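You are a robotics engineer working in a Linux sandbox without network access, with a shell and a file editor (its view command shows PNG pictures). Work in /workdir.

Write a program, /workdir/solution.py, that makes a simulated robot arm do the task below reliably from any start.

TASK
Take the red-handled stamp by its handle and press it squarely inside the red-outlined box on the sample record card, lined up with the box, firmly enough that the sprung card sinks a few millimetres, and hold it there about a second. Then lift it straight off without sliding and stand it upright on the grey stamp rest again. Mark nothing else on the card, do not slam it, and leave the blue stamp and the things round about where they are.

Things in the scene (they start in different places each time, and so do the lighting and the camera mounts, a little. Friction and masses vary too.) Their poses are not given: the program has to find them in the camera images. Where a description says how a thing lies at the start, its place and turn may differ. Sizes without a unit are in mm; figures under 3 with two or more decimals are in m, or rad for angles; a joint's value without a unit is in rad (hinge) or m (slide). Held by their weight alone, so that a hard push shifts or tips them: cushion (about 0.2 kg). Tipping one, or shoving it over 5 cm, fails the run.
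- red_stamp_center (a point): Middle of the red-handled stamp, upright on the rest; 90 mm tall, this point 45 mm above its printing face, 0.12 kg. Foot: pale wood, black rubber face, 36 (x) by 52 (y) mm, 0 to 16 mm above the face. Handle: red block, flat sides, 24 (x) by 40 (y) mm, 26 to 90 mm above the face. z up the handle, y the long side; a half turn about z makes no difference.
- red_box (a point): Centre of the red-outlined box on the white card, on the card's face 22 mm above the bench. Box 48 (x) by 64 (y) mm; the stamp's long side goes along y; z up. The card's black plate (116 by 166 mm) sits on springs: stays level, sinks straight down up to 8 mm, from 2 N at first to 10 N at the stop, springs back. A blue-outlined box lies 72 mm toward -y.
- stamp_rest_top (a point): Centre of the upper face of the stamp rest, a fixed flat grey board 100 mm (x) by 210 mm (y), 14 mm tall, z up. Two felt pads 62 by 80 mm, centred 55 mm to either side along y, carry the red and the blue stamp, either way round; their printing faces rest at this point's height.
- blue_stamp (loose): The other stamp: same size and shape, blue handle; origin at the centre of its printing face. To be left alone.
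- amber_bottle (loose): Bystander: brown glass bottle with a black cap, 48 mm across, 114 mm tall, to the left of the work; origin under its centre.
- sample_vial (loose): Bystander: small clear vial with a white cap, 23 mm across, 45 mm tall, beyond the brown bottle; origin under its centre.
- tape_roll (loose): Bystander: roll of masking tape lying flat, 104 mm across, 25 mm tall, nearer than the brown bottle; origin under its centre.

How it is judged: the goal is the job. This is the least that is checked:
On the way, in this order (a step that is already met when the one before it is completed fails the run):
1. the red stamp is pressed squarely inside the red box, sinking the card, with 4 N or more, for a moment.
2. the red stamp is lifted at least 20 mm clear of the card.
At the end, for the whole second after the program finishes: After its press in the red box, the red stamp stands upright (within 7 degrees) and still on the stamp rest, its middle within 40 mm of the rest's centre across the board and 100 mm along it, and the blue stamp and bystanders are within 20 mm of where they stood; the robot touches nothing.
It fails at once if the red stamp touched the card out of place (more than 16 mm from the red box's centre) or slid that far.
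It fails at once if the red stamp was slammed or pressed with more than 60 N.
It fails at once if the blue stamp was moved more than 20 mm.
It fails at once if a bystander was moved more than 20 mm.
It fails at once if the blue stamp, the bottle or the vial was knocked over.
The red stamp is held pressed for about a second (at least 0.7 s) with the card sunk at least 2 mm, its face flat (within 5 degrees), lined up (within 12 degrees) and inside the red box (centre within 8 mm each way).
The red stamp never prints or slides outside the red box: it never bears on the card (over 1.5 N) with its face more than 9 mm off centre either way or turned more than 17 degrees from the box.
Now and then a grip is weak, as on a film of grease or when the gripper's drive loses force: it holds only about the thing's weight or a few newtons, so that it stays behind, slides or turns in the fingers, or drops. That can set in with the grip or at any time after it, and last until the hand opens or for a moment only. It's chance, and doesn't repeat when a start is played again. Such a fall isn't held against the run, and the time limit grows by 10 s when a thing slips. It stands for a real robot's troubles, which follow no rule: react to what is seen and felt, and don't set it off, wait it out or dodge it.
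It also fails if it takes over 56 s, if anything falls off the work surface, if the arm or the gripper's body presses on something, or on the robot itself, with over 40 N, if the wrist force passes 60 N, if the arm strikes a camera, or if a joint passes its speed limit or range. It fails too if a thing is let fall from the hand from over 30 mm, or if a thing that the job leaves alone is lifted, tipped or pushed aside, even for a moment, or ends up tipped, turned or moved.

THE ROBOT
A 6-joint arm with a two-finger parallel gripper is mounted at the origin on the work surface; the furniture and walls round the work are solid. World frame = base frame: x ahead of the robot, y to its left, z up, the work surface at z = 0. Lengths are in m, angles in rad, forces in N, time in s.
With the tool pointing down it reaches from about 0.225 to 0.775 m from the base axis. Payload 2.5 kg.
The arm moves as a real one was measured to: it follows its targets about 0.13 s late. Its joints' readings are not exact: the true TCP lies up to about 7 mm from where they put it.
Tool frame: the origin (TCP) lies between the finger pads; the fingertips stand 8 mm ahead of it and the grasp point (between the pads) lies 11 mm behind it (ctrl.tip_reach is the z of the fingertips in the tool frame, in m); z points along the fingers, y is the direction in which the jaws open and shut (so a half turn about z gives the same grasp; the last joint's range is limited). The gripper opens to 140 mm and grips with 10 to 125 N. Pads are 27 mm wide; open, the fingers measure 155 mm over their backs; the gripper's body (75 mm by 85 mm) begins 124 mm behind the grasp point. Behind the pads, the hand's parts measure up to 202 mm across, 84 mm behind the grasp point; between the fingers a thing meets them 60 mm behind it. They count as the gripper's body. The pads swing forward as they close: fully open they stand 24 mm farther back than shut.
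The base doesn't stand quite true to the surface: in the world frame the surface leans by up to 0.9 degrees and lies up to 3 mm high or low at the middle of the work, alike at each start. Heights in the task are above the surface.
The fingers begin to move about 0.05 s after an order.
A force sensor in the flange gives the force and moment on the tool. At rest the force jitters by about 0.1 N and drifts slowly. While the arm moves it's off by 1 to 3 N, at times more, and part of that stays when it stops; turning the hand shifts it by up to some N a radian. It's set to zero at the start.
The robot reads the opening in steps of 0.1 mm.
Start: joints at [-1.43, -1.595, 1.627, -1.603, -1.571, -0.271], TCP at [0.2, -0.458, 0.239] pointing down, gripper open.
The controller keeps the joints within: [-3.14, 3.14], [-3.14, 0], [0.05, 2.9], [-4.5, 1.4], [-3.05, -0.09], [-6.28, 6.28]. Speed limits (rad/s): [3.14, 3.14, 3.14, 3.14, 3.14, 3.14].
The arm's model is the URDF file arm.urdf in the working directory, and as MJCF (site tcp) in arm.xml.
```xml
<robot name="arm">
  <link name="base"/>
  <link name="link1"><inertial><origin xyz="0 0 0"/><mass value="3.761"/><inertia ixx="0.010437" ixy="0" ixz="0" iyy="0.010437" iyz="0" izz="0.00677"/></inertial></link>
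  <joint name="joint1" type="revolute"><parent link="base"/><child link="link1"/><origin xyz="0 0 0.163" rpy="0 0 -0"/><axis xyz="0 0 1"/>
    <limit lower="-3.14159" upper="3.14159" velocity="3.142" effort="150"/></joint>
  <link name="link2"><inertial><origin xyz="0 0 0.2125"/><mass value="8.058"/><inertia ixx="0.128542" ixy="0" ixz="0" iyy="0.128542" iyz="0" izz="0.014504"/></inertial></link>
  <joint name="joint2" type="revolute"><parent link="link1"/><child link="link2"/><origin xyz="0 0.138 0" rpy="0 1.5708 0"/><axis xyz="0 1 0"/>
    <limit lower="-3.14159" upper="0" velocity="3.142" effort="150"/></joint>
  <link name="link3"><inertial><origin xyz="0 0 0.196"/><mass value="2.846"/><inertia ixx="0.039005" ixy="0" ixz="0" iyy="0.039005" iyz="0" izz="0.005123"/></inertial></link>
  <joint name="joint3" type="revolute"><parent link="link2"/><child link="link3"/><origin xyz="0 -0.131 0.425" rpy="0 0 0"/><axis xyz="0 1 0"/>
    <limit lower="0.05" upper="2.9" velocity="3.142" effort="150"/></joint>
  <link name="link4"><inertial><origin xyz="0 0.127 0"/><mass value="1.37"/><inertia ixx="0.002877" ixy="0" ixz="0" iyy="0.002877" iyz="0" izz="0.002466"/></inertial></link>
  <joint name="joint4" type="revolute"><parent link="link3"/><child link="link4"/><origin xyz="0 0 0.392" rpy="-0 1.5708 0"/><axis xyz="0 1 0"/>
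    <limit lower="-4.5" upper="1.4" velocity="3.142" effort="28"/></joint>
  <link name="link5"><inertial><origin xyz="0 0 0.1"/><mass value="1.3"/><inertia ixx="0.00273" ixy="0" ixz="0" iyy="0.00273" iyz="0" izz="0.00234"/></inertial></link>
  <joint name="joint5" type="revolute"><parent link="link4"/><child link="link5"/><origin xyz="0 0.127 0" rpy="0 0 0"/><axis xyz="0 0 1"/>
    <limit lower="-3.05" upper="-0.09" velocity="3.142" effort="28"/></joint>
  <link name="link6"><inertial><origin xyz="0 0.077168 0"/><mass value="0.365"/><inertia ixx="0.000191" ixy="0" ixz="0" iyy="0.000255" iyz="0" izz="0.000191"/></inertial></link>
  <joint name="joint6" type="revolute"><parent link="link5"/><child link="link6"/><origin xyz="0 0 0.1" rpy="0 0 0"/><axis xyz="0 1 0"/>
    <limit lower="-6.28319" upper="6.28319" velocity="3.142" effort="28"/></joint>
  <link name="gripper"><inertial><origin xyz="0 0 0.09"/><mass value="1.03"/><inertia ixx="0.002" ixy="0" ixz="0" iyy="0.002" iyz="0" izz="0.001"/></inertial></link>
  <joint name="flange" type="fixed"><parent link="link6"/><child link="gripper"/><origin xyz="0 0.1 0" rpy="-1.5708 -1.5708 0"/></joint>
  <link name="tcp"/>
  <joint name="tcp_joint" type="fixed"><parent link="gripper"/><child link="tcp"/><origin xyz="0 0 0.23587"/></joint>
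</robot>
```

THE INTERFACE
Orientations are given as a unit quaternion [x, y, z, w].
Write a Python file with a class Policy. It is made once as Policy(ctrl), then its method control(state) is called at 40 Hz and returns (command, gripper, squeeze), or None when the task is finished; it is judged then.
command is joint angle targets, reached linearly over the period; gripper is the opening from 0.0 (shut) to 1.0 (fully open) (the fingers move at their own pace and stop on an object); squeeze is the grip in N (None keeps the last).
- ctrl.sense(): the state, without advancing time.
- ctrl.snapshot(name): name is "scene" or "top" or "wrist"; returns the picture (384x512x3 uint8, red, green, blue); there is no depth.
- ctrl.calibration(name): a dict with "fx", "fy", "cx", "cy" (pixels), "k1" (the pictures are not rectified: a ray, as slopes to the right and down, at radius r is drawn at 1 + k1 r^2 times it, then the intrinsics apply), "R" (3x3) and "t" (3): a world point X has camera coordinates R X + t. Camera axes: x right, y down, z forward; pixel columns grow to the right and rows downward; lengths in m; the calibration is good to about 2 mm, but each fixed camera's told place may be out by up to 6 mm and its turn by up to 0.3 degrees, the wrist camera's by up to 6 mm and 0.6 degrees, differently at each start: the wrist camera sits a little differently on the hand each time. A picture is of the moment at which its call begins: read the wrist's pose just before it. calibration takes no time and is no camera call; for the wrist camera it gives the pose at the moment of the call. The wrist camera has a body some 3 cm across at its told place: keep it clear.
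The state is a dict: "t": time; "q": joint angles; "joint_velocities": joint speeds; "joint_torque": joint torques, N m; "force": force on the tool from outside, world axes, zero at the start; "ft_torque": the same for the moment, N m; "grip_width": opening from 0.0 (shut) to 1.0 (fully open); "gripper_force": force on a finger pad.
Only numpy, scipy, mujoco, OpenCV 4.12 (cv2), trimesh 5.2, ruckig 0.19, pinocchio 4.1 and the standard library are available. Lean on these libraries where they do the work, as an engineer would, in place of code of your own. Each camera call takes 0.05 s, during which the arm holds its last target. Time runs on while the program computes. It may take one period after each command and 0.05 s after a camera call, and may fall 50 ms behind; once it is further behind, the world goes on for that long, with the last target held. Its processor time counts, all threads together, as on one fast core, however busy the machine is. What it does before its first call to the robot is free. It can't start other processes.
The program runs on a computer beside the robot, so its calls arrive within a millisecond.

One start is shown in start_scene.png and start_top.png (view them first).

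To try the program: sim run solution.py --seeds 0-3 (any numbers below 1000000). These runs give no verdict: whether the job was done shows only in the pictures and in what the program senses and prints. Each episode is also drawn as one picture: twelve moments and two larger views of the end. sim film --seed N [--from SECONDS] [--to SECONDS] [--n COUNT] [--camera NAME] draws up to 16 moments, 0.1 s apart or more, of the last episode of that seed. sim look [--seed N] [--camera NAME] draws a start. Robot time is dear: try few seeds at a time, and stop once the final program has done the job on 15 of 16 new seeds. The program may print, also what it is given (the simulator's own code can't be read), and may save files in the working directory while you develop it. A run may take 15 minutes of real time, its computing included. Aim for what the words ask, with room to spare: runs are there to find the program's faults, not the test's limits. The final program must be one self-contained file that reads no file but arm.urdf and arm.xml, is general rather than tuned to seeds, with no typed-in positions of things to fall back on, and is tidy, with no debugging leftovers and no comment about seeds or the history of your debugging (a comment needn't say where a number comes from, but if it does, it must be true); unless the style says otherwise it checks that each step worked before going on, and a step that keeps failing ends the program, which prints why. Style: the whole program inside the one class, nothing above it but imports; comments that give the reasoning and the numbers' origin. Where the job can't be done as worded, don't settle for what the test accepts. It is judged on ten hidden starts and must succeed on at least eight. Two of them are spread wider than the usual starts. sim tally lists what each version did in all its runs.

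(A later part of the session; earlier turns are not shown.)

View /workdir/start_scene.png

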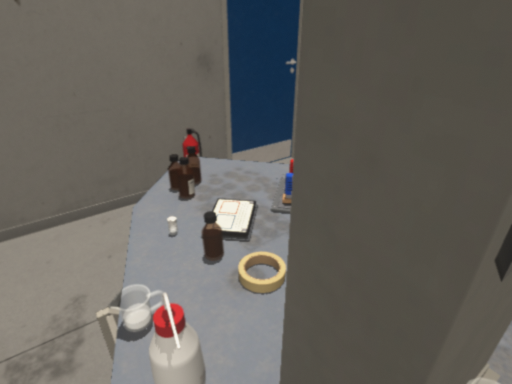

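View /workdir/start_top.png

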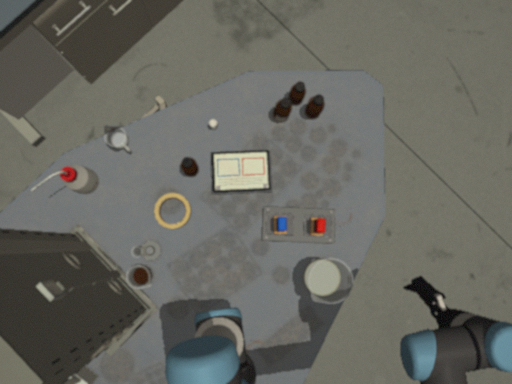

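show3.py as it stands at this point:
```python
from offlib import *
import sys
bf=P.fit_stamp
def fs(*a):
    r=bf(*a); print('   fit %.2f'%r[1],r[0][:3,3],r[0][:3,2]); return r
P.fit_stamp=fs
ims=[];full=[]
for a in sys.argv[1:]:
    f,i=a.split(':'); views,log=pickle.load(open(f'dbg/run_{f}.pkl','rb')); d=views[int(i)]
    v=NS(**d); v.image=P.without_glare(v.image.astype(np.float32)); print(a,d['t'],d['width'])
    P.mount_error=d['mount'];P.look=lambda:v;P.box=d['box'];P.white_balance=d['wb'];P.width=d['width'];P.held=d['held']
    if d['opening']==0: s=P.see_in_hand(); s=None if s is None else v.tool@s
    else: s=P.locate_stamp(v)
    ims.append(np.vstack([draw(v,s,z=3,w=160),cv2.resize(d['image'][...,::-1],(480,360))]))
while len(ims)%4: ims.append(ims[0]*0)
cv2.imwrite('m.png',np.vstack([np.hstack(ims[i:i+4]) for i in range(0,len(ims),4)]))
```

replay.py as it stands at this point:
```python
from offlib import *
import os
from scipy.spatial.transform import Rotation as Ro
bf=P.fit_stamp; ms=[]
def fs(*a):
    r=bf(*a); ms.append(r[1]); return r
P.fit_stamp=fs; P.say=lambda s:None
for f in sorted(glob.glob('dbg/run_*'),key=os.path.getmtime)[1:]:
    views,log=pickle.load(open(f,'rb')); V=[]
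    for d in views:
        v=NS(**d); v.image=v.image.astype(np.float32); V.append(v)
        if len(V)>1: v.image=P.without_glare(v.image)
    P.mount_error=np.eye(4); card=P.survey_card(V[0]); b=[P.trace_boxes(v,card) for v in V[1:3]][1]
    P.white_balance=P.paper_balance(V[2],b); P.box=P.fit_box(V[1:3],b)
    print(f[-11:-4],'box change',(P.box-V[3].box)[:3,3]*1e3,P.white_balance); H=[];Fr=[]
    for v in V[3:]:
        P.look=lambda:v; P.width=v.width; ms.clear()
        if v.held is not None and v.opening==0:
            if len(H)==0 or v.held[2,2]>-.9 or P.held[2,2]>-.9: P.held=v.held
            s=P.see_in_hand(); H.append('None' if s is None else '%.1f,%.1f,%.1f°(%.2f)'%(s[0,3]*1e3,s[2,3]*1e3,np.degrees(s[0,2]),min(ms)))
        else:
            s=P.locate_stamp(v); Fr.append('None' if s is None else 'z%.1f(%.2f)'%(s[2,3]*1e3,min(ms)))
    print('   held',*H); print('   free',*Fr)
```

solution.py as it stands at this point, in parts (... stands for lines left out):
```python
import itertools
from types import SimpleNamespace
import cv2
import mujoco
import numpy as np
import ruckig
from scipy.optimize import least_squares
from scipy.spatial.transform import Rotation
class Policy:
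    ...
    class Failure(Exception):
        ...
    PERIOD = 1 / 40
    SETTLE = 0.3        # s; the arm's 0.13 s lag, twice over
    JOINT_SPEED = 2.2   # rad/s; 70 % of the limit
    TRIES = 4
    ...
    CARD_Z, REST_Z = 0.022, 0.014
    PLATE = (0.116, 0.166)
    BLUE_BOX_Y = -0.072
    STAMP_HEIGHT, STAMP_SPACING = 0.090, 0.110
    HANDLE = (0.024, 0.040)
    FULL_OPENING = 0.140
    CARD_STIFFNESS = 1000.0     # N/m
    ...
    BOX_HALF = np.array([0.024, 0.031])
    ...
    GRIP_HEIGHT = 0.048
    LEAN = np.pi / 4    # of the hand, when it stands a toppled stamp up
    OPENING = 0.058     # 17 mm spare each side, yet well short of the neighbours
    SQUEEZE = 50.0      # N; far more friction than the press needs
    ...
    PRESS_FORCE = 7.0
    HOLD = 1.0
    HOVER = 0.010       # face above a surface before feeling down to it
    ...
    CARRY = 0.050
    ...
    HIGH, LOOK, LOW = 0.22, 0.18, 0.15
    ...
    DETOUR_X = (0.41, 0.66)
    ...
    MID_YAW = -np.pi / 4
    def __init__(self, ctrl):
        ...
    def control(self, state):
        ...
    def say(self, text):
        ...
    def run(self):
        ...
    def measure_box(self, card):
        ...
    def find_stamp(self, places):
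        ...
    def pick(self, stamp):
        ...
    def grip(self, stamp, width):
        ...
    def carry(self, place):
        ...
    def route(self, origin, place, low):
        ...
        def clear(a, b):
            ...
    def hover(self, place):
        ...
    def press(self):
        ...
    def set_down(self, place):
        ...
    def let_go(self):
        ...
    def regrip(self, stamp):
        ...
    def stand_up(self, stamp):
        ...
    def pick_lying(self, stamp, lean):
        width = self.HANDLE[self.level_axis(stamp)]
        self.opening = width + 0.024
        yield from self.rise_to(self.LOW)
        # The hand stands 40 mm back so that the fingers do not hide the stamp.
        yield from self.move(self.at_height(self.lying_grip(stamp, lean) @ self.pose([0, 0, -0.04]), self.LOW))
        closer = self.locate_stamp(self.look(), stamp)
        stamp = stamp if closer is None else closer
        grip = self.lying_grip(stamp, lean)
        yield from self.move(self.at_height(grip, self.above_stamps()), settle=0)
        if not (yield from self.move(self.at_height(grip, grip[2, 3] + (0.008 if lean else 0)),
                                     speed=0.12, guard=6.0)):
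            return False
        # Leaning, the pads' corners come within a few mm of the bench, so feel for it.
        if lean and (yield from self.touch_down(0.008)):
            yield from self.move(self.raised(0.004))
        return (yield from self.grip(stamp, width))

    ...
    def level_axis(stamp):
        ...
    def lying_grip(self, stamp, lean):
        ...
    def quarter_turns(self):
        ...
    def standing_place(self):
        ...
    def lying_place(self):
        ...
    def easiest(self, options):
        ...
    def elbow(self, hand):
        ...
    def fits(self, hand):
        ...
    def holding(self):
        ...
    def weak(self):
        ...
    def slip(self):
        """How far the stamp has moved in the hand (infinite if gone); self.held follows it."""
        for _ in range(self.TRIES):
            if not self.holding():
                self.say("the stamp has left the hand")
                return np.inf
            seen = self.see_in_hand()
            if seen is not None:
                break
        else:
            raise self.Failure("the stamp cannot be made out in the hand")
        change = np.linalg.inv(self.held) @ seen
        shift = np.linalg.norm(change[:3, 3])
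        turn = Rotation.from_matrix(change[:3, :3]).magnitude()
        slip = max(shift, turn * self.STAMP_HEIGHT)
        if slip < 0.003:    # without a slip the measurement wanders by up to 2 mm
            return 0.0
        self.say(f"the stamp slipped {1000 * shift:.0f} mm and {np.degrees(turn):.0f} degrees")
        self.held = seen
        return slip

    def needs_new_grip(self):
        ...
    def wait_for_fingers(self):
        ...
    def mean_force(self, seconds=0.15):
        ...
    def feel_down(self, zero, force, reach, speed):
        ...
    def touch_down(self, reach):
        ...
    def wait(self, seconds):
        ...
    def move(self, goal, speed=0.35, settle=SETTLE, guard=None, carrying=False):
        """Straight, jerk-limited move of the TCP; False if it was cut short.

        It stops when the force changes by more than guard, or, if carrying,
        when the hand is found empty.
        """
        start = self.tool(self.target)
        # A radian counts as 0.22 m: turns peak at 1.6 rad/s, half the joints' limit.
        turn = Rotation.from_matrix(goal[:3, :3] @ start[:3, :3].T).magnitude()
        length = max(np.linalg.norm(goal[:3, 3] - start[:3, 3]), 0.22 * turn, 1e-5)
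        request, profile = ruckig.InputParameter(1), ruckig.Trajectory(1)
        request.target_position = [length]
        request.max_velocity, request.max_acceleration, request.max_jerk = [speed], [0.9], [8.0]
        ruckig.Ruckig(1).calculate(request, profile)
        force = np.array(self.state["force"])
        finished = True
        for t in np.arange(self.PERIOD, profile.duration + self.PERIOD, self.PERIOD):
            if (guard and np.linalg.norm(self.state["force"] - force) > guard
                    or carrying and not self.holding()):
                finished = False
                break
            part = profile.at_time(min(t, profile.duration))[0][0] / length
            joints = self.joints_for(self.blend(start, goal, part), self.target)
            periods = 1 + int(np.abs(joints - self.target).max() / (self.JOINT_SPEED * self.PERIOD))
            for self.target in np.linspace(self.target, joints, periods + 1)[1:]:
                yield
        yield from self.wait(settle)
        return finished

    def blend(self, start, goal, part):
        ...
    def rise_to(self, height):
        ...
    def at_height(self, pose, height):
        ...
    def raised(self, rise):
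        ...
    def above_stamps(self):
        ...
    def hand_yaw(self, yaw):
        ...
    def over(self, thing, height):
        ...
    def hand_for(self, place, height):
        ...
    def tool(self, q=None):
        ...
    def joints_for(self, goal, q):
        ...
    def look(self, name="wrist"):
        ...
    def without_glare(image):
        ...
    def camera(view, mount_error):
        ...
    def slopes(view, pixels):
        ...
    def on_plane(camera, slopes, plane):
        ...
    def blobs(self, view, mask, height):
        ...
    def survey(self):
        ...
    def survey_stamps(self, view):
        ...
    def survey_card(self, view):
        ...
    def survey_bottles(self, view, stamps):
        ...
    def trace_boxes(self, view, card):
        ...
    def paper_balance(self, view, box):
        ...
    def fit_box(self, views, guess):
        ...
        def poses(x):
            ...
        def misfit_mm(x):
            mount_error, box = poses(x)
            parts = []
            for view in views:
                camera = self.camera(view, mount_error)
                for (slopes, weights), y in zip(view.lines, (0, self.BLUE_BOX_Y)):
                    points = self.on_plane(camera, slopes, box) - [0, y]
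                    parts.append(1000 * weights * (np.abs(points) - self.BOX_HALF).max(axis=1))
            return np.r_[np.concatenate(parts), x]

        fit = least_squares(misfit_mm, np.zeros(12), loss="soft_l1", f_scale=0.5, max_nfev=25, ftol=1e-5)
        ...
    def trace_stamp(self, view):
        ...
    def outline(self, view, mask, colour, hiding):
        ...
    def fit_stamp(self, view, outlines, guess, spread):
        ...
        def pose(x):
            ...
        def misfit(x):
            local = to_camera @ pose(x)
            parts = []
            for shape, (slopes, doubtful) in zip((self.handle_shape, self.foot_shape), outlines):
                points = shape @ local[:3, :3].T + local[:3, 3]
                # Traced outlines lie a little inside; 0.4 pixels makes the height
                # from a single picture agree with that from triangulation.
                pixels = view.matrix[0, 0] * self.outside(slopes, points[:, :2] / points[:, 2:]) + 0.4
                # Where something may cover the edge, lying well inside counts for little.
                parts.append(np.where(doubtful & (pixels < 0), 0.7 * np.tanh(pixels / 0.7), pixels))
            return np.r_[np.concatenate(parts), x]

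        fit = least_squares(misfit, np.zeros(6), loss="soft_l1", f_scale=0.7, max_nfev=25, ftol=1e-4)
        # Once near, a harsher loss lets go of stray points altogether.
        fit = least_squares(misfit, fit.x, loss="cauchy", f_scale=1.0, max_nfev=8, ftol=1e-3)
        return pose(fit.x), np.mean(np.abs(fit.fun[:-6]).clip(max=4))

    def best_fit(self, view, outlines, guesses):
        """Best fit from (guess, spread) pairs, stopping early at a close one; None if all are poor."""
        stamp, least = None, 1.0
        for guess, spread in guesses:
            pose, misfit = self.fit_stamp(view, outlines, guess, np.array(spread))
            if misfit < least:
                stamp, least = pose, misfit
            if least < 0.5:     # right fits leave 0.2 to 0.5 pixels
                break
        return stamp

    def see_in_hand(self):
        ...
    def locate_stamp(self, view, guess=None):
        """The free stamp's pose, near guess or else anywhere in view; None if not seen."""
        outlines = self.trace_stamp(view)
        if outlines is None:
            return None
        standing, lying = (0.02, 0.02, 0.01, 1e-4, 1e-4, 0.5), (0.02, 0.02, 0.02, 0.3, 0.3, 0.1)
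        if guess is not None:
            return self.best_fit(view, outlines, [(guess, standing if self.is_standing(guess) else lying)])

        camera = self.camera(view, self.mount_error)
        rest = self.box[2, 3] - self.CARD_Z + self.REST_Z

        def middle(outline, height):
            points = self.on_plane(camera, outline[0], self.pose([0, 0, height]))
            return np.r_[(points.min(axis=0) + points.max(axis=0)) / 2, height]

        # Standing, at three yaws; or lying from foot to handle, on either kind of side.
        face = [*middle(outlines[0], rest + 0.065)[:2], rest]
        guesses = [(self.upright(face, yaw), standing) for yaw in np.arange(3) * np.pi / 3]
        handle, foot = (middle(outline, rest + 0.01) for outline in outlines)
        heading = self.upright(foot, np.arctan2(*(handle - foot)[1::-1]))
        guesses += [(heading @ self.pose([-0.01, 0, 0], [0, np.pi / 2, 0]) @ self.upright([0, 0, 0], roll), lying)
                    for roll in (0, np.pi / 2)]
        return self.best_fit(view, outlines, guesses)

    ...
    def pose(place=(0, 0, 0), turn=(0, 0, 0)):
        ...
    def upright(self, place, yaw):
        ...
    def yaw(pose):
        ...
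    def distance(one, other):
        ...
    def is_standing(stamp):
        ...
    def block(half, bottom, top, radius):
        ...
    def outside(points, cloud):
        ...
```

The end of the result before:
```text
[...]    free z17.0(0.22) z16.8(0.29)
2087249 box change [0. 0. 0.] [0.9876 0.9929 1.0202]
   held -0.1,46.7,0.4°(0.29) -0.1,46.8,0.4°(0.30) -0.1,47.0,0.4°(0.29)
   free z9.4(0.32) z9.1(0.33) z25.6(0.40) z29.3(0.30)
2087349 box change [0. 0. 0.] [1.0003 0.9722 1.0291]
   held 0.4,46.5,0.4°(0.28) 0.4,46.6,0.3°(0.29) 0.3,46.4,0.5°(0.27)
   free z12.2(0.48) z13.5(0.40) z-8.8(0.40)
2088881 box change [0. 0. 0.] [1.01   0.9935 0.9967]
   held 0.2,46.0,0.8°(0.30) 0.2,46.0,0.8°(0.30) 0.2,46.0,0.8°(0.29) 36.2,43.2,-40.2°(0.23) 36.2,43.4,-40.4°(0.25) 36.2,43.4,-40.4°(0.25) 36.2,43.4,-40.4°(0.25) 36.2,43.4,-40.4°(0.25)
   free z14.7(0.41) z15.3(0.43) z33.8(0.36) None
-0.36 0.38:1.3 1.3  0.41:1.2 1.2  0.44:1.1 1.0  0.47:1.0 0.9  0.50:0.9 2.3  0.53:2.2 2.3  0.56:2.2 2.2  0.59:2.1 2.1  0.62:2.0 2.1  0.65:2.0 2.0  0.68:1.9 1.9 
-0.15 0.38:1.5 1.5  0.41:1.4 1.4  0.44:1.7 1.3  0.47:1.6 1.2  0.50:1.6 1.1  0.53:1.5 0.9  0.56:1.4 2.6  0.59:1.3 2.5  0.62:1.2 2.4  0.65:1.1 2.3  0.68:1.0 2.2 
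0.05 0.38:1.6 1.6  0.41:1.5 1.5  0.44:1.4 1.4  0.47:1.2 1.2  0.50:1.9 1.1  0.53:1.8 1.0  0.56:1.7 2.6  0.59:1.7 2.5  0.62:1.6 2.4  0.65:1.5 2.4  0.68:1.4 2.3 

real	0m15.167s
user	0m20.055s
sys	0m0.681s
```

```bash
cd /workdir; python3 - <<'E'
s=open('solution.py').read()
def rep(a,b,n=1):
    global s
    assert s.count(a)==n,(a,s.count(a)); s=s.replace(a,b)
def between(a,b,new):
    global s
    i=s.index(a); j=s.index(b,i); s=s[:i]+new+s[j:]
between("            return np.r_[np.concatenate(parts), x]\n\n        fit = least_squares(misfit, np","    def best_fit",'''            # arcsinh tames stray points and leaves the expected spreads their full weight.
            return np.r_[np.arcsinh(np.concatenate(parts)), x]

        fit = least_squares(misfit, np.zeros(6), max_nfev=30, ftol=1e-4)
        return pose(fit.x), np.mean(np.abs(fit.fun[:-6]))

''')
rep("stamp, least = None, 1.0","stamp, least = None, 0.8")
rep("(0.02, 0.02, 0.02, 0.3, 0.3, 0.1)","(0.01, 0.01, 0.01, 0.1, 0.1, 0.015)")
rep('''        guesses += [(heading @ self.pose([-0.01, 0, 0], [0, np.pi / 2, 0]) @ self.upright([0, 0, 0], roll), lying)
                    for roll in (0, np.pi / 2)]
''','''        # The foot stands 6 mm proud of the handle, whose end so dips by 0.09 rad.
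        tipped = heading @ self.pose([-0.01, 0, 0], [0, np.pi / 2 + 0.09, 0])
        guesses += [(tipped @ self.upright([0, 0, 0], roll), lying) for roll in (0, np.pi / 2)]
''')
rep('''        if not (yield from self.move(self.at_height(grip, grip[2, 3] + (0.008 if lean else 0)),
                                     speed=0.12, guard=6.0)):
            return False
''','''        for gap, speed, settle in ((0.025, 0.15, 0), (0.008 if lean else 0, 0.035, 0.2)):
            if not (yield from self.move(self.at_height(grip, grip[2, 3] + gap), speed, settle, guard=6.0)):
                return False
''')
rep('''            if (guard and np.linalg.norm(self.state["force"] - force) > guard
                    or carrying and not self.holding()):
                finished = False
                break
''','''            blocked = guard and np.linalg.norm(self.state["force"] - force) > guard
            if blocked:     # the target leads the arm, and would go on pushing
                self.target = np.array(self.state["q"])
            if blocked or carrying and not self.holding():
                finished = False
                break
''')
rep("wanders by up to 2 mm","wanders by about 2 mm")
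open('solution.py','w').write(s)
E
python3 show3.py 2084143:-1 2088881:-7 2088881:-6 2088881:-1 2087249:-2 2087249:-1 2087349:-1 1986176:8; time python3 replay.py | cut -c1-270
```

```text
2084143:-1 13.6833 0.024
   fit 0.29 [ 0.4602 -0.2811  0.0351] [-0.0008  0.0005  1.    ]
2088881:-7 13.075 0.024
   fit 1.31 [ 0.5549 -0.1221  0.086 ] [0. 0. 1.]
   fit 1.22 [ 0.5473 -0.1155  0.0845] [0. 0. 1.]
   fit 1.22 [ 0.5473 -0.1155  0.0844] [0. 0. 1.]
   fit 0.75 [ 0.5488 -0.1447  0.061 ] [-0.2275  0.9625 -0.148 ]
   fit 0.94 [ 0.5619 -0.1638  0.122 ] [-0.184   0.9138 -0.3622]
2088881:-6 14.625 0.024
2088881:-1 22.9083 0.04
   fit 0.24 [ 0.5243 -0.2779  0.1322] [ 0.0042 -0.0012  1.    ]
2087249:-2 12.75 0.024
   fit 1.62 [ 0.4728 -0.0223  0.0088] [ 0. -0.  1.]
   fit 1.62 [ 0.4729 -0.0224  0.0091] [ 0. -0.  1.]
   fit 1.96 [ 0.4754 -0.0199 -0.0242] [ 0. -0.  1.]
   fit 1.04 [ 0.4989  0.0007 -0.0232] [-0.9715 -0.2058 -0.1178]
   fit 0.36 [ 0.5092 -0.0166  0.0249] [-0.9924 -0.1064 -0.0625]
2087249:-1 14.375 0.024
   fit 1.90 [ 0.441  -0.0291  0.1004] [-0.  0.  1.]
   fit 1.75 [ 0.4348 -0.0329  0.1095] [-0. -0.  1.]
   fit 1.43 [ 0.4186 -0.0435  0.143 ] [-0. -0.  1.]
   fit 0.54 [ 0.5074 -0.026   0.0399] [-0.9952 -0.0928 -0.0295]
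   fit 0.29 [ 0.5104 -0.0168  0.0289] [-0.9908 -0.0964 -0.0954]
2087349:-1 13.225 0.024
   fit 1.90 [ 0.6576 -0.1776  0.1092] [ 0. -0.  1.]
   fit 1.62 [ 0.6706 -0.1711  0.0388] [-0. -0.  1.]
   fit 1.62 [ 0.671  -0.1708  0.0377] [-0. -0.  1.]
   fit 0.46 [ 0.6334 -0.1709 -0.0054] [0.9067 0.4176 0.0597]
1986176:8 14.875 0.024
   fit 2.35 [ 0.5872 -0.1944  0.0514] [-0. -0.  1.]
   fit 2.25 [ 0.5848 -0.1948  0.0504] [-0. -0.  1.]
   fit 2.35 [ 0.5871 -0.1946  0.0535] [-0. -0.  1.]
   fit 1.09 [ 0.5783 -0.1429  0.0382] [ 0.1734 -0.9847  0.0178]
   fit 0.24 [ 0.5851 -0.1417  0.0361] [ 0.1807 -0.9835 -0.0015]
1973348 box change [0. 0. 0.] [0.9941 0.9844 1.0222]
   held 0.7,43.9,0.5°(0.31) 0.6,44.0,0.5°(0.31) 0.6,43.9,0.6°(0.30) 0.5,44.8,0.3°(0.30) 0.5,44.9,0.3°(0.29) 0.6,44.6,0.4°(0.30) 0.6,44.6,0.4°(0.29) 0.6,44.8,0.3°(0.30) 0.6,43.8,0.6°(0.29) 0.6,43.9,0.6°(0.29)
   free z13.0(0.29) z12.2(0.34) z12.5(0.36)
1973394 box change [-0.0306 -0.0109 -0.0338] [0.9936 0.9764 1.0316]
   held 0.1,46.4,0.6°(0.28) 0.1,46.4,0.5°(0.28) 0.1,46.3,0.5°(0.27) 0.1,46.9,0.5°(0.27) 0.1,46.7,0.6°(0.31) -0.1,46.6,0.7°(0.26) -0.1,46.7,0.7°(0.26) 0.0,47.0,0.5°(0.27) 0.1,46.3,0.5°(0.26) 0.1,46.3,0.5°(0.26)
   free z17.9(0.28) z17.8(0.34) z17.6(0.35)
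1973598 box change [-0.0004 -0.0064  0.0078] [1.0135 0.9954 0.9914]
   held 0.6,44.6,0.6°(0.27) 0.6,44.5,0.7°(0.28) 0.6,44.6,0.7°(0.28) 0.5,45.0,0.7°(0.27) 0.5,44.9,0.7°(0.29) 0.4,44.9,0.7°(0.27) 0.4,44.9,0.7°(0.27) 0.5,45.1,0.6°(0.28) 0.6,44.5,0.7°(0.28) 0.5,44.6,0.7°(0.28)
   free z8.0(0.30) z8.9(0.27) z9.2(0.30)
1973837 box change [0. 0. 0.] [0.9952 0.9817 1.024 ]
   held 0.4,44.6,0.8°(0.27) 0.4,44.5,0.8°(0.26) 0.5,44.6,0.6°(0.26) 0.3,44.9,0.7°(0.31) 0.4,44.9,0.7°(0.31) 0.3,44.5,0.8°(0.30) 0.4,44.4,0.9°(0.30) 0.3,44.6,0.8°(0.31) 0.4,44.6,0.7°(0.27) 0.4,44.5,0.8°(0.27)
   free z9.6(0.27) z10.2(0.32) z10.0(0.37)
1985215 box change [0. 0. 0.] [0.9941 0.9844 1.0222]
   held 0.2,45.8,0.5°(0.30) 0.2,45.8,0.5°(0.30) 0.1,45.7,0.6°(0.30) 0.0,48.2,0.1°(0.30) -0.0,48.2,0.1°(0.30) -0.1,73.2,-0.2°(0.26) -0.1,72.9,-0.1°(0.28) -0.0,48.6,0.1°(0.31) -0.1,48.6,0.1°(0.31) 0.0,48.3,0.1°(0.29) -0.1,48.9,0.1°(0.30) -0.1,48.9,0.1°(0.30) -0.1,48.8,0.1
   free z13.0(0.29) z12.6(0.32) z24.6(0.37) z22.9(0.39) z23.2(0.39) z23.1(0.39) z12.8(0.33)
1986176 box change [-0.0306 -0.0109 -0.0338] [0.9936 0.9764 1.0316]
   held -0.3,48.0,0.5°(0.26) -0.3,48.0,0.5°(0.26) -0.3,47.9,0.5°(0.26) 26.9,59.3,-41.4°(0.28) 26.7,60.2,-40.8°(0.24) -0.2,47.9,0.5°(0.26) -0.2,47.9,0.5°(0.26) -0.2,47.8,0.5°(0.26) -0.3,48.7,0.4°(0.25) -0.3,48.5,0.5°(0.29) -0.4,48.5,0.6°(0.27) -0.4,48.4,0.6°(0.27) -0.3,4
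   free z17.9(0.28) z17.9(0.32) z36.1(0.24) z36.2(0.20) z34.5(0.31) z16.2(0.38) z17.8(0.36) z17.9(0.35)
1992108 box change [-0.0004 -0.0064  0.0078] [1.0135 0.9954 0.9914]
   held 0.5,45.3,0.6°(0.27) 0.5,45.2,0.7°(0.28) 0.4,45.5,0.6°(0.28) 0.3,45.9,0.7°(0.27) 0.3,45.8,0.8°(0.27) 0.4,37.3,0.8°(0.30) 0.3,47.0,0.2°(0.30) 0.3,46.9,0.2°(0.30) 0.2,47.0,0.2°(0.29) 0.2,47.1,0.2°(0.29) 0.3,46.9,0.2°(0.30) 0.2,47.1,0.2°(0.29) 0.2,47.0,0.2°(0.29) 0.
   free z8.0(0.30) z8.2(0.36) z16.9(0.29) z17.1(0.29) z8.7(0.31)
2040154 box change [0.008  0.0136 0.0209] [0.9993 0.977  1.0248]
   held 0.0,46.2,0.5°(0.25) 0.1,46.3,0.4°(0.26) 0.0,46.3,0.5°(0.26) 0.1,46.3,0.4°(0.27) 0.1,46.6,0.4°(0.26) 0.1,46.5,0.4°(0.26) 0.0,46.4,0.5°(0.24) 0.0,46.4,0.5°(0.25) -0.0,46.7,0.4°(0.26) 0.0,47.0,0.3°(0.24) 0.0,47.0,0.3°(0.25) 0.0,46.8,0.4°(0.25) 0.1,46.5,0.4°(0.25) 0
   free z13.6(0.32) z13.8(0.33) z13.4(0.31) z13.7(0.33) z13.5(0.31) z13.9(0.36) z13.7(0.31)
2048601 box change [-0.0139 -0.0101  0.036 ] [0.9529 0.9869 1.067 ]
   held -0.3,48.3,0.1°(0.24) -0.3,49.1,-0.1°(0.25) -0.4,49.7,-0.1°(0.29) -0.4,49.6,-0.2°(0.28) -0.3,48.2,0.2°(0.24) -0.4,48.9,-0.1°(0.25) -0.4,48.4,0.0°(0.24) -0.5,49.5,-0.1°(0.29) -0.4,48.6,-0.0°(0.24) -0.4,48.6,-0.0°(0.29) -0.3,48.1,0.1°(0.28) -0.4,48.4,0.0°(0.28) -0.
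   free z17.0(0.22) z16.7(0.26) z16.4(0.30) z16.4(0.26) z16.2(0.28) z16.4(0.26) z16.7(0.27) z16.4(0.27) z16.4(0.28) z16.5(0.27)
2052785 box change [ 0.0039  0.0001 -0.0359] [0.977  0.9881 1.0369]
   held -0.1,46.5,0.7°(0.31) -0.1,46.6,0.8°(0.31) -0.0,46.7,0.7°(0.32) -0.2,47.9,0.5°(0.33) -0.2,47.9,0.5°(0.33) -0.2,47.8,0.6°(0.34) -0.2,47.8,0.6°(0.34) -0.2,47.9,0.6°(0.33) -0.1,46.8,0.7°(0.31) -0.1,46.7,0.7°(0.31)
   free z11.2(0.33) z10.9(0.42) z10.8(0.42)
2052912 box change [0. 0. 0.] [0.9951 0.9915 1.0137]
   held -0.3,46.1,0.6°(0.28) -0.3,46.2,0.6°(0.29) -0.3,46.2,0.6°(0.28) -0.4,46.5,0.6°(0.30) -0.4,46.3,0.7°(0.31) -0.3,46.0,0.7°(0.30) -0.3,46.0,0.7°(0.30) -0.4,46.6,0.6°(0.30) -0.3,46.2,0.6°(0.28) -0.3,46.2,0.6°(0.28)
   free z14.2(0.27) z13.6(0.33) z14.2(0.22)
2084143 box change [0. 0. 0.] [0.9529 0.9869 1.067 ]
   held -0.4,48.2,0.1°(0.25) -0.4,48.8,-0.0°(0.30) -0.6,49.7,-0.1°(0.28) -0.5,49.4,-0.0°(0.28) -0.5,49.4,-0.0°(0.31) -0.5,49.3,-0.0°(0.31) -0.5,49.3,-0.0°(0.31) -0.5,49.3,-0.0°(0.31)
   free z17.0(0.22) z16.7(0.27)
2087249 box change [0. 0. 0.] [0.9876 0.9929 1.0202]
   held -0.1,46.7,0.4°(0.28) -0.1,46.8,0.4°(0.28) -0.1,46.9,0.4°(0.28)
   free z9.2(0.30) z9.0(0.29) z24.9(0.36) z28.9(0.29)
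2087349 box change [0. 0. 0.] [1.0003 0.9722 1.0291]
   held 0.4,46.3,0.4°(0.27) 0.4,46.4,0.4°(0.28) 0.4,46.2,0.6°(0.26)
   free z12.0(0.39) z13.5(0.37) z-5.4(0.46)
2088881 box change [0. 0. 0.] [1.01   0.9935 0.9967]
   held 0.2,46.0,0.8°(0.29) 0.2,46.0,0.8°(0.29) 0.2,46.0,0.8°(0.28) 36.2,43.2,-40.2°(0.22) 36.2,43.4,-40.4°(0.25) 36.2,43.4,-40.4°(0.24) 36.2,43.4,-40.4°(0.24) 36.2,43.4,-40.4°(0.24)
   free z14.7(0.39) z15.3(0.40) z61.0(0.75) None

real	0m13.141s
user	0m18.179s
sys	0m0.798s
```

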